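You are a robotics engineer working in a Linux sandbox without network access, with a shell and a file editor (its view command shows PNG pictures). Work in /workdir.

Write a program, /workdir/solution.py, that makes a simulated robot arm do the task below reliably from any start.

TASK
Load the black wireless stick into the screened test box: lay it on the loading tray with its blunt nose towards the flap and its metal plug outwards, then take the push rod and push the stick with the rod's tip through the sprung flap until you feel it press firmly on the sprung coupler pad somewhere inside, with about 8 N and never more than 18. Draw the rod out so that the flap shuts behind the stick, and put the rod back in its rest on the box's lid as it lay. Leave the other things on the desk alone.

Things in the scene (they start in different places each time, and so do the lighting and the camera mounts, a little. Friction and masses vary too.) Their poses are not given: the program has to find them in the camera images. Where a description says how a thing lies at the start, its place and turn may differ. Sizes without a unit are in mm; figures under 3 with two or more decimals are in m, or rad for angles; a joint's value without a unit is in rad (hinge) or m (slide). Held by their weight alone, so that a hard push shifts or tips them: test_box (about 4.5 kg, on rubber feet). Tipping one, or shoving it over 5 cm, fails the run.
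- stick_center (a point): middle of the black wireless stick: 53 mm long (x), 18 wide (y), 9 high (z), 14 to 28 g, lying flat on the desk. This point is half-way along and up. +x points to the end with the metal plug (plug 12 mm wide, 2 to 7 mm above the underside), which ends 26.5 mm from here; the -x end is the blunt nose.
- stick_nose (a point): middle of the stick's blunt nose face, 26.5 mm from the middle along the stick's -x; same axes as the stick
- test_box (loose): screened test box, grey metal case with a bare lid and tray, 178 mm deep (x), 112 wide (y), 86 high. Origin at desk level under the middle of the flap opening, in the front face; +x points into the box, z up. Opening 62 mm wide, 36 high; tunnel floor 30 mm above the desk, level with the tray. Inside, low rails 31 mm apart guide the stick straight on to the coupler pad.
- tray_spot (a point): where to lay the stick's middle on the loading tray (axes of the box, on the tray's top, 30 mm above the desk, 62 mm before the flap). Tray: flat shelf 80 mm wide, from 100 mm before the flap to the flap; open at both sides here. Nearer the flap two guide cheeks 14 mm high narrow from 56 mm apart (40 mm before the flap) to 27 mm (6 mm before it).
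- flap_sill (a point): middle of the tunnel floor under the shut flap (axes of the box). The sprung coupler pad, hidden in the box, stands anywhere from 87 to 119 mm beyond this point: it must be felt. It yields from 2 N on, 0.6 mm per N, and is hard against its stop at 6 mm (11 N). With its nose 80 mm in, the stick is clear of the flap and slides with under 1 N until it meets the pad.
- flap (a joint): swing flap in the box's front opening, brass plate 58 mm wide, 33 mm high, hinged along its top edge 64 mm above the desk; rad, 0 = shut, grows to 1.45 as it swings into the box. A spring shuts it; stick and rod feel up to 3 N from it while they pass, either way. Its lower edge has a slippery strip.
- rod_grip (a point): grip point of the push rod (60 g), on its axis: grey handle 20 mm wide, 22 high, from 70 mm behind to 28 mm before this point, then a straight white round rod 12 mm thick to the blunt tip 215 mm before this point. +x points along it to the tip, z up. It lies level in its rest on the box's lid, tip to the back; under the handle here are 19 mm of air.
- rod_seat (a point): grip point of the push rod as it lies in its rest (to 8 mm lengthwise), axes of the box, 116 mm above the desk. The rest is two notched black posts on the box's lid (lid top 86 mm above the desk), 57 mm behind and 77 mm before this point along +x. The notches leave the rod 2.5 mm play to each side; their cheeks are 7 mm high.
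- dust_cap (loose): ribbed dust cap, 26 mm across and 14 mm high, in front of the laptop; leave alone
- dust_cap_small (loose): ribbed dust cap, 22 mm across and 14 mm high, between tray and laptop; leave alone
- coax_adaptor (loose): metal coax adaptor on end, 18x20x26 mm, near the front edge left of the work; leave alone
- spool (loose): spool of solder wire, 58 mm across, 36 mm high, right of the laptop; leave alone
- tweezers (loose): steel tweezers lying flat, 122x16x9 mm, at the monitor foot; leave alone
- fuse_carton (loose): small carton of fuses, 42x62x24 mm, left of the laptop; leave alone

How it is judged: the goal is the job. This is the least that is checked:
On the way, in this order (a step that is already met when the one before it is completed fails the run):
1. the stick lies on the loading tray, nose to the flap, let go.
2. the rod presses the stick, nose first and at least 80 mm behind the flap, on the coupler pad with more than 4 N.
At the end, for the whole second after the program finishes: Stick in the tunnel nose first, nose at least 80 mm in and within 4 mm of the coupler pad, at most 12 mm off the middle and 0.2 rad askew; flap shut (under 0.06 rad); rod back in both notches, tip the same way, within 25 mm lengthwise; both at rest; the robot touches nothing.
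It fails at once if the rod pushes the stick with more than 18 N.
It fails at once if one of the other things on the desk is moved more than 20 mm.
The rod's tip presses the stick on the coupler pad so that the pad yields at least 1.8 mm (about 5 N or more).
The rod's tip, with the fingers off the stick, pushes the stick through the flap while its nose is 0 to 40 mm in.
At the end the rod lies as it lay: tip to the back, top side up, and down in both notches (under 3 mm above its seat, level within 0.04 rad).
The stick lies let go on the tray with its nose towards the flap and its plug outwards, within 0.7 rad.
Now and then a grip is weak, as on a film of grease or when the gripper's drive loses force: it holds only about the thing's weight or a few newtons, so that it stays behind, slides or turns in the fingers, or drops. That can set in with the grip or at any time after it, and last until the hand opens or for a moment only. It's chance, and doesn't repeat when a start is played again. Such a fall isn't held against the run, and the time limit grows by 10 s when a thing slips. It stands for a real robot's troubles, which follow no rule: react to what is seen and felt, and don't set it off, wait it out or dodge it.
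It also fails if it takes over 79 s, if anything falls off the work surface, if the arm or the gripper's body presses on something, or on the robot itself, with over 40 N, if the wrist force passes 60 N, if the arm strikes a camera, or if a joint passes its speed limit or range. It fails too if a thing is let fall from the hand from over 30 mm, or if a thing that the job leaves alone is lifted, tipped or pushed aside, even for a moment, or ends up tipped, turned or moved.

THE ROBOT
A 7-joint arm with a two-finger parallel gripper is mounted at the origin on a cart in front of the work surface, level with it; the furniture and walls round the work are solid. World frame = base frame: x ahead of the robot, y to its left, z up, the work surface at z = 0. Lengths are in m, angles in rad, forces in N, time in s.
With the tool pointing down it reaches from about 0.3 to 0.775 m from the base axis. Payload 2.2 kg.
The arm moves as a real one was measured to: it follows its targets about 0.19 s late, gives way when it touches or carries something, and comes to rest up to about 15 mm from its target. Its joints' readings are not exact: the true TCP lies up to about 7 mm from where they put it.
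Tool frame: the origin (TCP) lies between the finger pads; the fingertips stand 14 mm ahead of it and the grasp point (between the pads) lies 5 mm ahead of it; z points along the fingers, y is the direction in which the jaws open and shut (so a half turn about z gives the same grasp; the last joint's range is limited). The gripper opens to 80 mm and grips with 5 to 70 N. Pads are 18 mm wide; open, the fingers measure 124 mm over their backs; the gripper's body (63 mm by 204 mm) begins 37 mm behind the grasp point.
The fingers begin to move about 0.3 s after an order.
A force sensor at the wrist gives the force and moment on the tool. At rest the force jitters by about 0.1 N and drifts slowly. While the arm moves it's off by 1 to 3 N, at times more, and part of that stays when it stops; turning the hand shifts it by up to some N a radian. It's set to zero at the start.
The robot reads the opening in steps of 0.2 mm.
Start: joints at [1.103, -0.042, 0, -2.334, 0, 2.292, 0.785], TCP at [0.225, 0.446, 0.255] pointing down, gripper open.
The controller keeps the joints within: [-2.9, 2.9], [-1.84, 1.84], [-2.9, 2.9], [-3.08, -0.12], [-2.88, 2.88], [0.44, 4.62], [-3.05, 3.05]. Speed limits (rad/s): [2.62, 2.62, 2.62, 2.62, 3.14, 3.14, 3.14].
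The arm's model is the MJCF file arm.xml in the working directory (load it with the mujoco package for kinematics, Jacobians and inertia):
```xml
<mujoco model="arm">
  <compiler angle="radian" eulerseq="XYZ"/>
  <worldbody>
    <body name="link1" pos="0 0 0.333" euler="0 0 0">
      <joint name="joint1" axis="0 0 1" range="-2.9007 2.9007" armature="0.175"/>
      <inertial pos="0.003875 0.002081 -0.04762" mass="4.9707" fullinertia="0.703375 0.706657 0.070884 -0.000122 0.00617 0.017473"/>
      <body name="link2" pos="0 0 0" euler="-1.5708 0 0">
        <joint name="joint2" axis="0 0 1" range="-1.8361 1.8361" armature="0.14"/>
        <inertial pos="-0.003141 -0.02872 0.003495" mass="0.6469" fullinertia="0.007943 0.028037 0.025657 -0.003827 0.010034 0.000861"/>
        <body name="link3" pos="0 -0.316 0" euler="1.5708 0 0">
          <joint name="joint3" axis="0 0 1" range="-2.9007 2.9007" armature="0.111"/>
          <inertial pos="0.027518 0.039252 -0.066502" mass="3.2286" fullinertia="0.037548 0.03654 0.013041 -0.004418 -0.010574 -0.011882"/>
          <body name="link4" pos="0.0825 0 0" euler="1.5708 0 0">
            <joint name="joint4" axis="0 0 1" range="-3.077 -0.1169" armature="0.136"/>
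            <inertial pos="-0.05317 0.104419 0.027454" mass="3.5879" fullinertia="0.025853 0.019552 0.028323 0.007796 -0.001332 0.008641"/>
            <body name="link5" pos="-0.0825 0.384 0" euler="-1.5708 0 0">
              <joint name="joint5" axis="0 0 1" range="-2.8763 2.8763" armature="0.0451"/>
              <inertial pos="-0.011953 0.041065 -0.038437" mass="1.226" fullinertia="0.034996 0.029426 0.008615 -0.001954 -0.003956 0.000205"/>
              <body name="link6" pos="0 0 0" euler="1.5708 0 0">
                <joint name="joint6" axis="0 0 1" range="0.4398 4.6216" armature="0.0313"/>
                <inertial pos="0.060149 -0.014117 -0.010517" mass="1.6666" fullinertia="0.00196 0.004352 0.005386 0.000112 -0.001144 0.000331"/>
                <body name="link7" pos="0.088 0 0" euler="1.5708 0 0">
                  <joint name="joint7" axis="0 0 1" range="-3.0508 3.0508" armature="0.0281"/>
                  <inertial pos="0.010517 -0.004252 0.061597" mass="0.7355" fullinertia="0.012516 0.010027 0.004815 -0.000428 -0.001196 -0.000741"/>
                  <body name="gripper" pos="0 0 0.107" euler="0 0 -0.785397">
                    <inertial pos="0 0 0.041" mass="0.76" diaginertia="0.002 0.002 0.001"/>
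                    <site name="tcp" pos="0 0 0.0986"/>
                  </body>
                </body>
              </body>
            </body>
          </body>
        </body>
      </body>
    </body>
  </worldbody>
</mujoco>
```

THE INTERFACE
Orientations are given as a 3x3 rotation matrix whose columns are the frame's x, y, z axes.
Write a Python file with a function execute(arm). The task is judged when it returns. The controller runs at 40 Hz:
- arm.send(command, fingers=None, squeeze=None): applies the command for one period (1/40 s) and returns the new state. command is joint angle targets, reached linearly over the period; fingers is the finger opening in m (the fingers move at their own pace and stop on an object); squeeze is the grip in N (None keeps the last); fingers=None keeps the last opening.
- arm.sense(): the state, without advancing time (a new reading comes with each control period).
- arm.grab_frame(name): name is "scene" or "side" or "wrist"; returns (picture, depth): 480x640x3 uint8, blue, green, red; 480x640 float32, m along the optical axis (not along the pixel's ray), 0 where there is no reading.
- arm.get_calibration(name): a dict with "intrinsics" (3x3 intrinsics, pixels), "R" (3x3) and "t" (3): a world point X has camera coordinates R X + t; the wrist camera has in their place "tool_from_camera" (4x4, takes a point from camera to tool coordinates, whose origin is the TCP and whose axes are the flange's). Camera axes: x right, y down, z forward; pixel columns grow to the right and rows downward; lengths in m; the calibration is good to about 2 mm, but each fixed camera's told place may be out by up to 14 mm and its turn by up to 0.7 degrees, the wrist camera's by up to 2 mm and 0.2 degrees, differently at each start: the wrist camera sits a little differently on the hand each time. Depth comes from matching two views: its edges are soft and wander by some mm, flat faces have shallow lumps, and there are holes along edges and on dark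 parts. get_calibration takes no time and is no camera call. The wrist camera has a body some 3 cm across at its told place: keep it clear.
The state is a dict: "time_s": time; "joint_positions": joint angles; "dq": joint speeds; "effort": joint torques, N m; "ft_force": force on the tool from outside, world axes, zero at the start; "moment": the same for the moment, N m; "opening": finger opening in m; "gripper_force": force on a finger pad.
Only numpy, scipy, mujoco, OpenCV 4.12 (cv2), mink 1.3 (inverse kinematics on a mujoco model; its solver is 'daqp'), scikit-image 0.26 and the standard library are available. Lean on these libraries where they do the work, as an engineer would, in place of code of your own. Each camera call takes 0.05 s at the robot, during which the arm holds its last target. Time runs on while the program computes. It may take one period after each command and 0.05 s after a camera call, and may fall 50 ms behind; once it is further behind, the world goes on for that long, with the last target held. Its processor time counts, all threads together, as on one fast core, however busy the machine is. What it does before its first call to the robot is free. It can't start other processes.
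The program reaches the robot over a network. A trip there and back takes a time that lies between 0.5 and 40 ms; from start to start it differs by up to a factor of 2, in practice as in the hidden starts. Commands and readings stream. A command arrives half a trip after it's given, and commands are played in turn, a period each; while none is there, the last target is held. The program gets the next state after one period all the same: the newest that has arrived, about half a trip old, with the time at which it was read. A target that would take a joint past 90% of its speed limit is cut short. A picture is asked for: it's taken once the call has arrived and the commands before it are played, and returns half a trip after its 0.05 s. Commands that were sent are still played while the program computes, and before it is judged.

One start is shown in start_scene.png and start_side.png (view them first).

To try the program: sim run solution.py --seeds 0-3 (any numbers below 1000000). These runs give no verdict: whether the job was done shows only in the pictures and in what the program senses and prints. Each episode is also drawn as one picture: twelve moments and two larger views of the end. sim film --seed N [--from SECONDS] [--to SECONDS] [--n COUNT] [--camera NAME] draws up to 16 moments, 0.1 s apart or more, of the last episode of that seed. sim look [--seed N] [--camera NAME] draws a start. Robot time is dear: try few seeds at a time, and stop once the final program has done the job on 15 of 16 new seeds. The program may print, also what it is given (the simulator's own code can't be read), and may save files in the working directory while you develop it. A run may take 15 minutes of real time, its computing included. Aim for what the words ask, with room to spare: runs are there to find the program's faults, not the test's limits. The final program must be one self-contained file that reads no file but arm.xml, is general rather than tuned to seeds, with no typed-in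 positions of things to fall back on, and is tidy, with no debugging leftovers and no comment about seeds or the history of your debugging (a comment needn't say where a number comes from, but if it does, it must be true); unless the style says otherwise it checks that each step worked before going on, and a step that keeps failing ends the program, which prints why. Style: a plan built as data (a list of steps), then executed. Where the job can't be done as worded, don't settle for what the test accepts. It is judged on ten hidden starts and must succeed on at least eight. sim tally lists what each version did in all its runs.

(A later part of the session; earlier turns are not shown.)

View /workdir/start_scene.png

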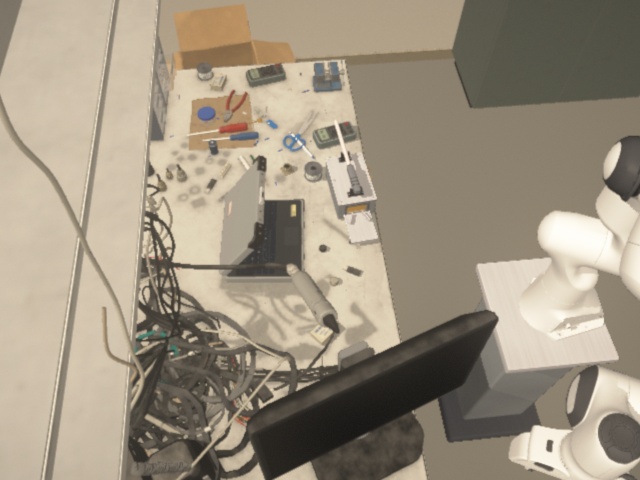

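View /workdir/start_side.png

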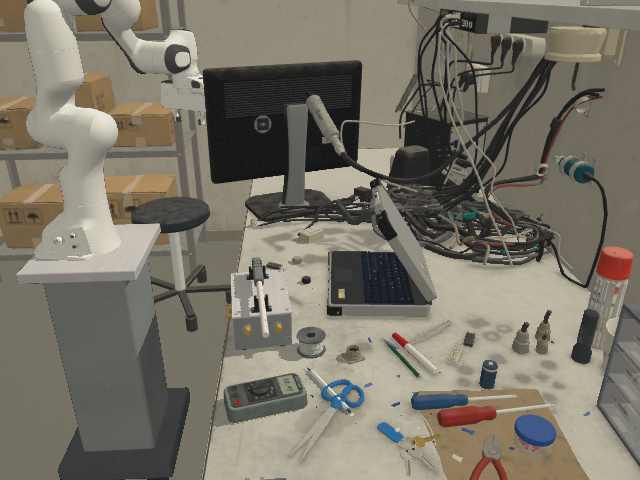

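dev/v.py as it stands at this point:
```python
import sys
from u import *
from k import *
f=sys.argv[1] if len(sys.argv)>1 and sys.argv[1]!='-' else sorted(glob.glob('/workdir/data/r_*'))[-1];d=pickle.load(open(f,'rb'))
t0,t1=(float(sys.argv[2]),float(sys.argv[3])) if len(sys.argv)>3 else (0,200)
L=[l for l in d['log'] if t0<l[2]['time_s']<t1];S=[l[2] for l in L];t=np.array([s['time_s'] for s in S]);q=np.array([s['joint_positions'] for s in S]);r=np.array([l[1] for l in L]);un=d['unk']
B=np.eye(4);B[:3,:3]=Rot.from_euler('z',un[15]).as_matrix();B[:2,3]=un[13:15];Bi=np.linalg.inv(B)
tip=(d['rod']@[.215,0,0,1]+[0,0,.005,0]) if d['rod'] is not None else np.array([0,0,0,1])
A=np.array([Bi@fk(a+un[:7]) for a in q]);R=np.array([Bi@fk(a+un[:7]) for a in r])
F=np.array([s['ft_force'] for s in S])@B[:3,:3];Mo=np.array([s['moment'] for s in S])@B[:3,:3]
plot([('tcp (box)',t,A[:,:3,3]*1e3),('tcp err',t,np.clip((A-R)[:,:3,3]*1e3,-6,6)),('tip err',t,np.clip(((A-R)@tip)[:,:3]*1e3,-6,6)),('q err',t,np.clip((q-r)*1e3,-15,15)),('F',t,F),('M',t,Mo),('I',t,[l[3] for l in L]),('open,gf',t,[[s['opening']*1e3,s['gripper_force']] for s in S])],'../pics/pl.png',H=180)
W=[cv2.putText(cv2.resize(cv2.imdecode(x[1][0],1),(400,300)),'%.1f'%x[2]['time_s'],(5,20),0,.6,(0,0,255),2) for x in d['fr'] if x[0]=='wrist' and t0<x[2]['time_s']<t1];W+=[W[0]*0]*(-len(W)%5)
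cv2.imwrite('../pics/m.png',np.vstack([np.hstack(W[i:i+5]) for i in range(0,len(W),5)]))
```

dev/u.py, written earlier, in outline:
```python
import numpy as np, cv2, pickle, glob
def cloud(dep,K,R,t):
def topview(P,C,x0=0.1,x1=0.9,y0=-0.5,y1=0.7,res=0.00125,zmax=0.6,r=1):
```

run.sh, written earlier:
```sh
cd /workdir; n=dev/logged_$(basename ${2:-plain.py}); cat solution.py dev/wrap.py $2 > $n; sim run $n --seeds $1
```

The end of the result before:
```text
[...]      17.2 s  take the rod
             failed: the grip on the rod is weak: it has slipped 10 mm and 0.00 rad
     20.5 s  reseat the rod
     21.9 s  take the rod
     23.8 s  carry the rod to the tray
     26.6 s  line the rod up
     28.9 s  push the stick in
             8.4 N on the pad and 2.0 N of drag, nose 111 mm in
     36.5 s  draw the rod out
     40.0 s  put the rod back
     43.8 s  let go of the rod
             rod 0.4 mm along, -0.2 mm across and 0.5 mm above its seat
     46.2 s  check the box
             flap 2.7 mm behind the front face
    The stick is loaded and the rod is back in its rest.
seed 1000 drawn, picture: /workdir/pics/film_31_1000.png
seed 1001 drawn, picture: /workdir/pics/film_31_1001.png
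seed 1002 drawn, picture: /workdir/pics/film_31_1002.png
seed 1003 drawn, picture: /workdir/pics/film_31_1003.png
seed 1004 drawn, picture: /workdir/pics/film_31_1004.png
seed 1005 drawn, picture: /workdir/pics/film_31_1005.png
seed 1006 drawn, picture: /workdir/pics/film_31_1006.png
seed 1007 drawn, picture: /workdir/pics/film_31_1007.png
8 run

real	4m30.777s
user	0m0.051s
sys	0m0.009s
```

```bash
cd /workdir; md5sum solution.py; sim run solution.py --seeds 1008-1015 > /tmp/o9; grep -E "^seed|peaks|failed|Giving|N on the|stick [0-9]|flap [0-9]|loaded|open|stray" /tmp/o9; sim film --seed 1003 --from 0 --to 60 --n 2 --camera side; sed -n 1,140p solution.py
```

```text
4fd44e367a051b87c5326a1d63c1a61b  solution.py
seed 1008: ran (50.11 s, 0.72 s of it while the program computed)
  peaks (forces smoothed over 0.04 s; joint_speed as a share of its limit): {'wrist_N': 10.58, 'joint_speed': 0.67}
             stick 62.0 mm before the flap, 0.6 mm off the middle, -0.01 rad askew
             8.6 N on the pad and 1.6 N of drag, nose 124 mm in
             flap 1.9 mm behind the front face
    The stick is loaded and the rod is back in its rest.
seed 1009: ran (48.48 s, 0.81 s of it while the program computed)
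  peaks (forces smoothed over 0.04 s; joint_speed as a share of its limit): {'wrist_N': 10.61, 'joint_speed': 0.64}
             stick 59.5 mm before the flap, 0.4 mm off the middle, 0.01 rad askew
             8.5 N on the pad and 1.8 N of drag, nose 120 mm in
             flap 2.4 mm behind the front face
    The stick is loaded and the rod is back in its rest.
seed 1010: ran (48.88 s, 0.74 s of it while the program computed)
  peaks (forces smoothed over 0.04 s; joint_speed as a share of its limit): {'wrist_N': 10.87, 'joint_speed': 0.67}
             stick 62.0 mm before the flap, 0.8 mm off the middle, 0.03 rad askew
             8.5 N on the pad and 2.0 N of drag, nose 120 mm in
             flap 1.3 mm behind the front face
    The stick is loaded and the rod is back in its rest.
seed 1011: ran (12.04 s, 1.11 s of it while the program computed)
  peaks (forces smoothed over 0.04 s; joint_speed as a share of its limit): {'wrist_N': 2.76, 'joint_speed': 0.63}
             failed: the stick is not to be seen
    Giving up at 'find the stick': the stick is not to be seen.
seed 1012: ran (60.2 s, 0.97 s of it while the program computed)
  peaks (forces smoothed over 0.04 s; joint_speed as a share of its limit): {'wrist_N': 10.67, 'joint_speed': 0.6}
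             stick 61.0 mm before the flap, 0.3 mm off the middle, 0.03 rad askew
             failed: the rod's tip did not find the tray
             stick 55.5 mm before the flap, -0.1 mm off the middle, 0.01 rad askew
             8.3 N on the pad and 2.0 N of drag, nose 109 mm in
             flap 1.7 mm behind the front face
    The stick is loaded and the rod is back in its rest.
seed 1013: ran (46.21 s, 0.56 s of it while the program computed)
  peaks (forces smoothed over 0.04 s; joint_speed as a share of its limit): {'wrist_N': 10.78, 'joint_speed': 0.63}
             stick 63.5 mm before the flap, 0.1 mm off the middle, -0.01 rad askew
             8.7 N on the pad and 1.7 N of drag, nose 116 mm in
             flap 2.1 mm behind the front face
    The stick is loaded and the rod is back in its rest.
seed 1014: ran (52.21 s, 0.74 s of it while the program computed)
  peaks (forces smoothed over 0.04 s; joint_speed as a share of its limit): {'wrist_N': 10.42, 'joint_speed': 0.6}
             stick 63.5 mm before the flap, 0.7 mm off the middle, -0.03 rad askew
             failed: the grip on the rod is weak: it has slipped 0 mm and 0.12 rad
             failed: the grip on the rod is weak: it has slipped 9 mm and 0.00 rad
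             8.3 N on the pad and 1.7 N of drag, nose 109 mm in
             flap 2.2 mm behind the front face
    The stick is loaded and the rod is back in its rest.
seed 1015: ran (43.68 s, 1.15 s of it while the program computed)
  peaks (forces smoothed over 0.04 s; joint_speed as a share of its limit): {'wrist_N': 10.95, 'joint_speed': 0.6}
             failed: from close by, the stick needs another grasp
             stick 64.5 mm before the flap, -0.4 mm off the middle, 0.06 rad askew
             8.4 N on the pad and 2.2 N of drag, nose 93 mm in
             flap 1.8 mm behind the front face
    The stick is loaded and the rod is back in its rest.
seed 1008 drawn, picture: /workdir/pics/film_39_1008.png
seed 1009 drawn, picture: /workdir/pics/film_39_1009.png
seed 1010 drawn, picture: /workdir/pics/film_39_1010.png
seed 1011 drawn, picture: /workdir/pics/film_39_1011.png
seed 1012 drawn, picture: /workdir/pics/film_39_1012.png
seed 1013 drawn, picture: /workdir/pics/film_39_1013.png
seed 1014 drawn, picture: /workdir/pics/film_39_1014.png
seed 1015 drawn, picture: /workdir/pics/film_39_1015.png
picture: /workdir/pics/part_2_1003.png
"""Load the wireless stick into the screened test box with the push rod.

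The job is the list PLAN at the end of this file. Every step checks its own
result; a failed step names the step to resume from. Units: m, rad, N, s.
"""
import itertools
from collections import deque, namedtuple

import cv2
import mink
import mujoco
import numpy as np
from numpy.linalg import inv
from scipy.optimize import least_squares
from scipy.spatial import cKDTree
from scipy.spatial.transform import Rotation
from scipy.stats import siegelslopes
from skimage.measure import find_contours

DT = 1 / 40
STOP, DONE = "stop", "done"

# The things, in their own axes.
LID_LENGTH, LID_HALF_WIDTH, LID_Z = 0.178, 0.056, 0.086
TRAY_LENGTH, TRAY_HALF_WIDTH, TRAY_Z, TRAY_SPOT_X = 0.100, 0.040, 0.030, -0.062
PAD_NEAREST, PAD_FARTHEST, PAD_TRAVEL, FLAP_CLEAR = 0.087, 0.119, 0.006, 0.080
FLAP_CLAMPS = 0.022         # with its tip this far in, the flap bears down on the rod
SEAT_X, SEAT_Z = 0.087, 0.116
STICK_LENGTH, STICK_WIDTH, STICK_HEIGHT, PLUG_LENGTH = 0.053, 0.018, 0.009, 0.012
STICK_BALANCE_X = -0.004
ROD_TIP, ROD_RADIUS = 0.215, 0.006
HANDLE_REAR, HANDLE_FRONT, HANDLE_WIDTH, HANDLE_TOP = -0.070, 0.028, 0.020, 0.011

# The hand. Its frame here is the tool frame moved to the grasp point.
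GRASP_AHEAD, FINGERTIP_AHEAD, FULLY_OPEN = 0.005, 0.009, 0.080
PAD_EDGE_X, PAD_ROOT_Z = 0.009, -0.011
FINGERTIP_THICKNESS, FINGER_TAPER, FINGER_LENGTH = 0.009, 0.34, 0.046

# How the job is done.
LOOKOUT = (0.50, -0.09)     # column of free air over the desk, to look and turn the hand in
PRESS_FORCE = 8.0
ROD_TILT = 0.06             # tip down, so that the handle passes over the desk's clutter
TIP_GAP = 0.0015            # air under the rod's tip while it pushes
ROD_LIFT = 0.022            # height over its seat at which the rod is carried
ROD_HOLD_X = 0.010          # the rod is gripped this far forward, nearer its balance point
JAW_PLAY = 0.009            # the open fingers are this much wider than the stick
ROD_JAWS = 0.044


class StepFailed(Exception):
    """A step did not work; `resume` may name a better step to go on from than the plan's."""

    def __init__(self, why, resume=None):
        super().__init__(why)
        self.resume = resume


def require(condition, why, resume=None):
    if not condition:
        raise StepFailed(why, resume)


def report(line):
    print(" " * 9 + line)


# --------------------------------------------------------------------------- geometry

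def frame(x=0.0, y=0.0, z=0.0, yaw=0.0, pitch=0.0, roll=0.0):
    T = np.eye(4)
    T[:3, :3] = Rotation.from_euler("ZYX", [yaw, pitch, roll]).as_matrix()
    T[:3, 3] = x, y, z
    return T


def apply(T, points):
    return np.asarray(points) @ T[:3, :3].T + T[:3, 3]


def heading(T):
    return np.arctan2(T[1, 0], T[0, 0])


def slope(T):
    return np.arcsin(T[2, 0])


def wrap(angle):
    return (angle + np.pi) % (2 * np.pi) - np.pi


def hand_pose(T, elbow=0.0):
    """(x, y, z, yaw, pitch, roll, joint 3) of a hand frame, wound to suit the last joint."""
    yaw, pitch, roll = Rotation.from_matrix(T[:3, :3]).as_euler("ZYX")
    middle = np.arctan2(T[1, 3], T[0, 3]) + np.pi / 4
    return np.r_[T[:3, 3], middle + wrap(yaw - middle), pitch, roll % (2 * np.pi), elbow]


def raised(pose, dz):
    return pose + np.array([0, 0, dz, 0, 0, 0, 0])


def blend(points, durations, overlap=0.4):
    """Samples of a path through `points`: minimum-jerk legs that overlap at the corners."""
    points, durations = np.array(points), np.array(durations)
    shared = overlap * np.minimum(durations[:-1], durations[1:])
    starts = np.r_[0, np.cumsum(durations[:-1] - shared)]
    times = np.arange(DT, starts[-1] + durations[-1] + DT, DT)
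    u = np.clip((times[:, None] - starts) / durations, 0, 1)
    return points[0] + (10 * u**3 - 15 * u**4 + 6 * u**5) @ np.diff(points, axis=0)


def leg_time(distance, speed, acceleration):
    return max(1.875 * distance / speed, np.sqrt(5.77 * distance / acceleration), 0.2)


# --------------------------------------------------------------------------- the arm

class Kinematics:
    """The arm's model, with the estimated errors of its joint readings."""

    # Spheres (x, y, z, radius) that cover the outer links.
    LINK_SPHERES = {
        "link4": [(0, 0, 0.04, 0.07), (-0.08, 0.08, 0, 0.065)],
        "link5": [(0, 0, -0.22, 0.06), (0, 0.05, -0.17, 0.05), (0, 0.08, -0.12, 0.04),
                  (0, 0.09, -0.06, 0.04), (0, 0.075, 0, 0.055)],
        "link6": [(0, 0, 0, 0.055), (0.088, 0.03, 0, 0.055), (0.088, -0.01, 0, 0.055)],
        "link7": [(0, 0, 0.075, 0.048), (0.045, 0.045, 0.085, 0.025)],
    }
    BODY_SPHERES = [(x, y, z, 0.016) for x in (-0.016, 0.016) for z in (-0.053, -0.085)
                    for y in np.linspace(-0.088, 0.088, 8)]

    def __init__(self, camera_place):
        self.model = mujoco.MjModel.from_xml_path("arm.xml")
        self.data = mujoco.MjData(self.model)
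        self.offsets = np.zeros(7)
        self.hand_spheres = np.array(self.BODY_SPHERES + [(*camera_place, 0.024)])
        self.configuration = mink.Configuration(self.model)
        self.hand_task = mink.FrameTask("tcp", "site", 1.0, 0.5)
        self.elbow_task = mink.PostureTask(self.model, cost=np.eye(7)[2])
```

```bash
cd /workdir; bash dev/run.sh 1011,1012 | grep -E "^seed|failed|Giving|pkl| s  "; cd dev; f=$(ls -S ../data/r_2[1-9]* | tail -1); echo $f; python v.py $f
```

View /workdir/pics/film_39_1011.png

View /workdir/pics/m.png

```text
seed 1011: ran (12.2 s, 1.24 s of it while the program computed)
      0.0 s  map the desk
      0.0 s  fly to the box
      3.5 s  measure the box
      4.0 s  find the stick
             failed: the stick is not to be seen
      7.1 s  find the stick
    Giving up at 'find the stick': the stick is not to be seen.
    /workdir/data/r_21551_2952.pkl [0.0, 4.2, -0.9, 1.9, 17.9, 1.2, -20.6, -0.1, 0.0, 0.1, 1.7, -1.6, -1.3, 487.7, -282.2, -1616.3]
seed 1012: ran (44.55 s, 0.92 s of it while the program computed)
      0.0 s  map the desk
      0.0 s  fly to the box
      4.0 s  measure the box
      4.3 s  find the stick
      5.8 s  pick up the stick
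     10.5 s  lay the stick down
     14.7 s  check the tray
     16.3 s  take the rod
     19.7 s  carry the rod to the tray
     22.3 s  line the rod up
     24.9 s  push the stick in
     32.4 s  draw the rod out
     35.7 s  put the rod back
     39.4 s  let go of the rod
     41.7 s  check the box
    /workdir/data/r_21618_2951.pkl [-0.0, 3.8, 6.7, 4.4, 17.0, -0.1, -14.6, 0.0, -0.0, 0.1, -0.8, 0.3, -0.9, 501.4, -346.4, -1443.1]
seed 1011 drawn, picture: /workdir/pics/film_41_1011.png
seed 1012 drawn, picture: /workdir/pics/film_41_1012.png
../data/r_21551_2952.pkl
```

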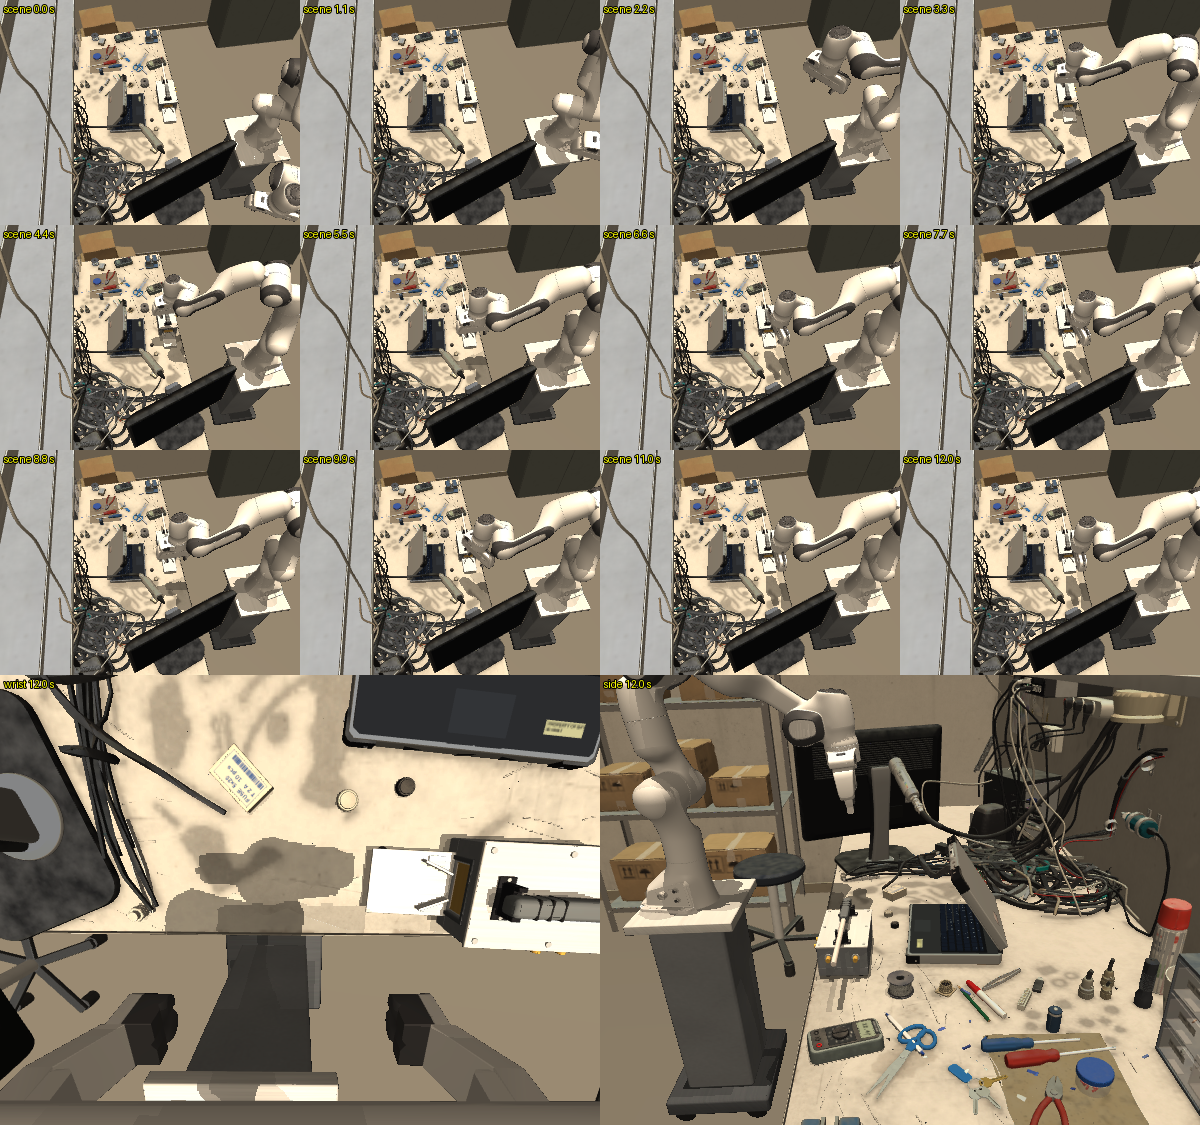

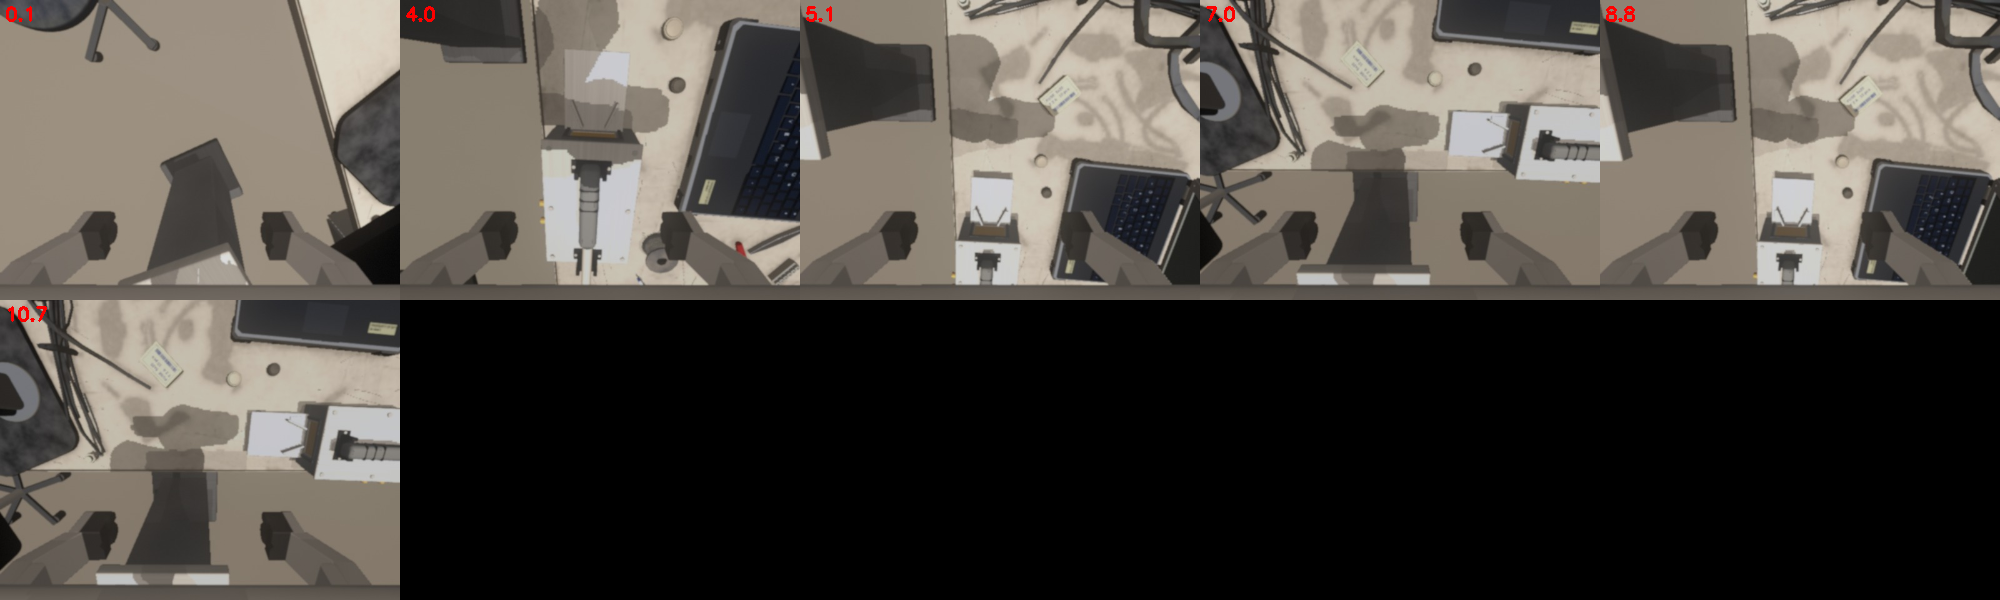

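```bash
cd /workdir/dev; python - <<'E'
from u import *
d=pickle.load(open('../data/r_21551_2952.pkl','rb'))
I=[cv2.imdecode(f[1][0],1) for f in d['fr']]
z=lambda a,r:cv2.resize(a[r[1]:r[1]+r[3],r[0]:r[0]+r[2]],(900,675),interpolation=cv2.INTER_CUBIC)
s46=cv2.imread('../pics/look_46.png')
cv2.imwrite('../pics/m.png',np.vstack([np.hstack([z(I[1],(230,200,220,165)),z(I[2],(200,180,200,150))]),np.hstack([z(I[4],(220,0,400,300)),z(I[5],(0,20,480,360))]),np.hstack([z(I[3],(200,0,320,240)),z(s46,(230,200,220,165))])]))
E
```

View /workdir/pics/m.png

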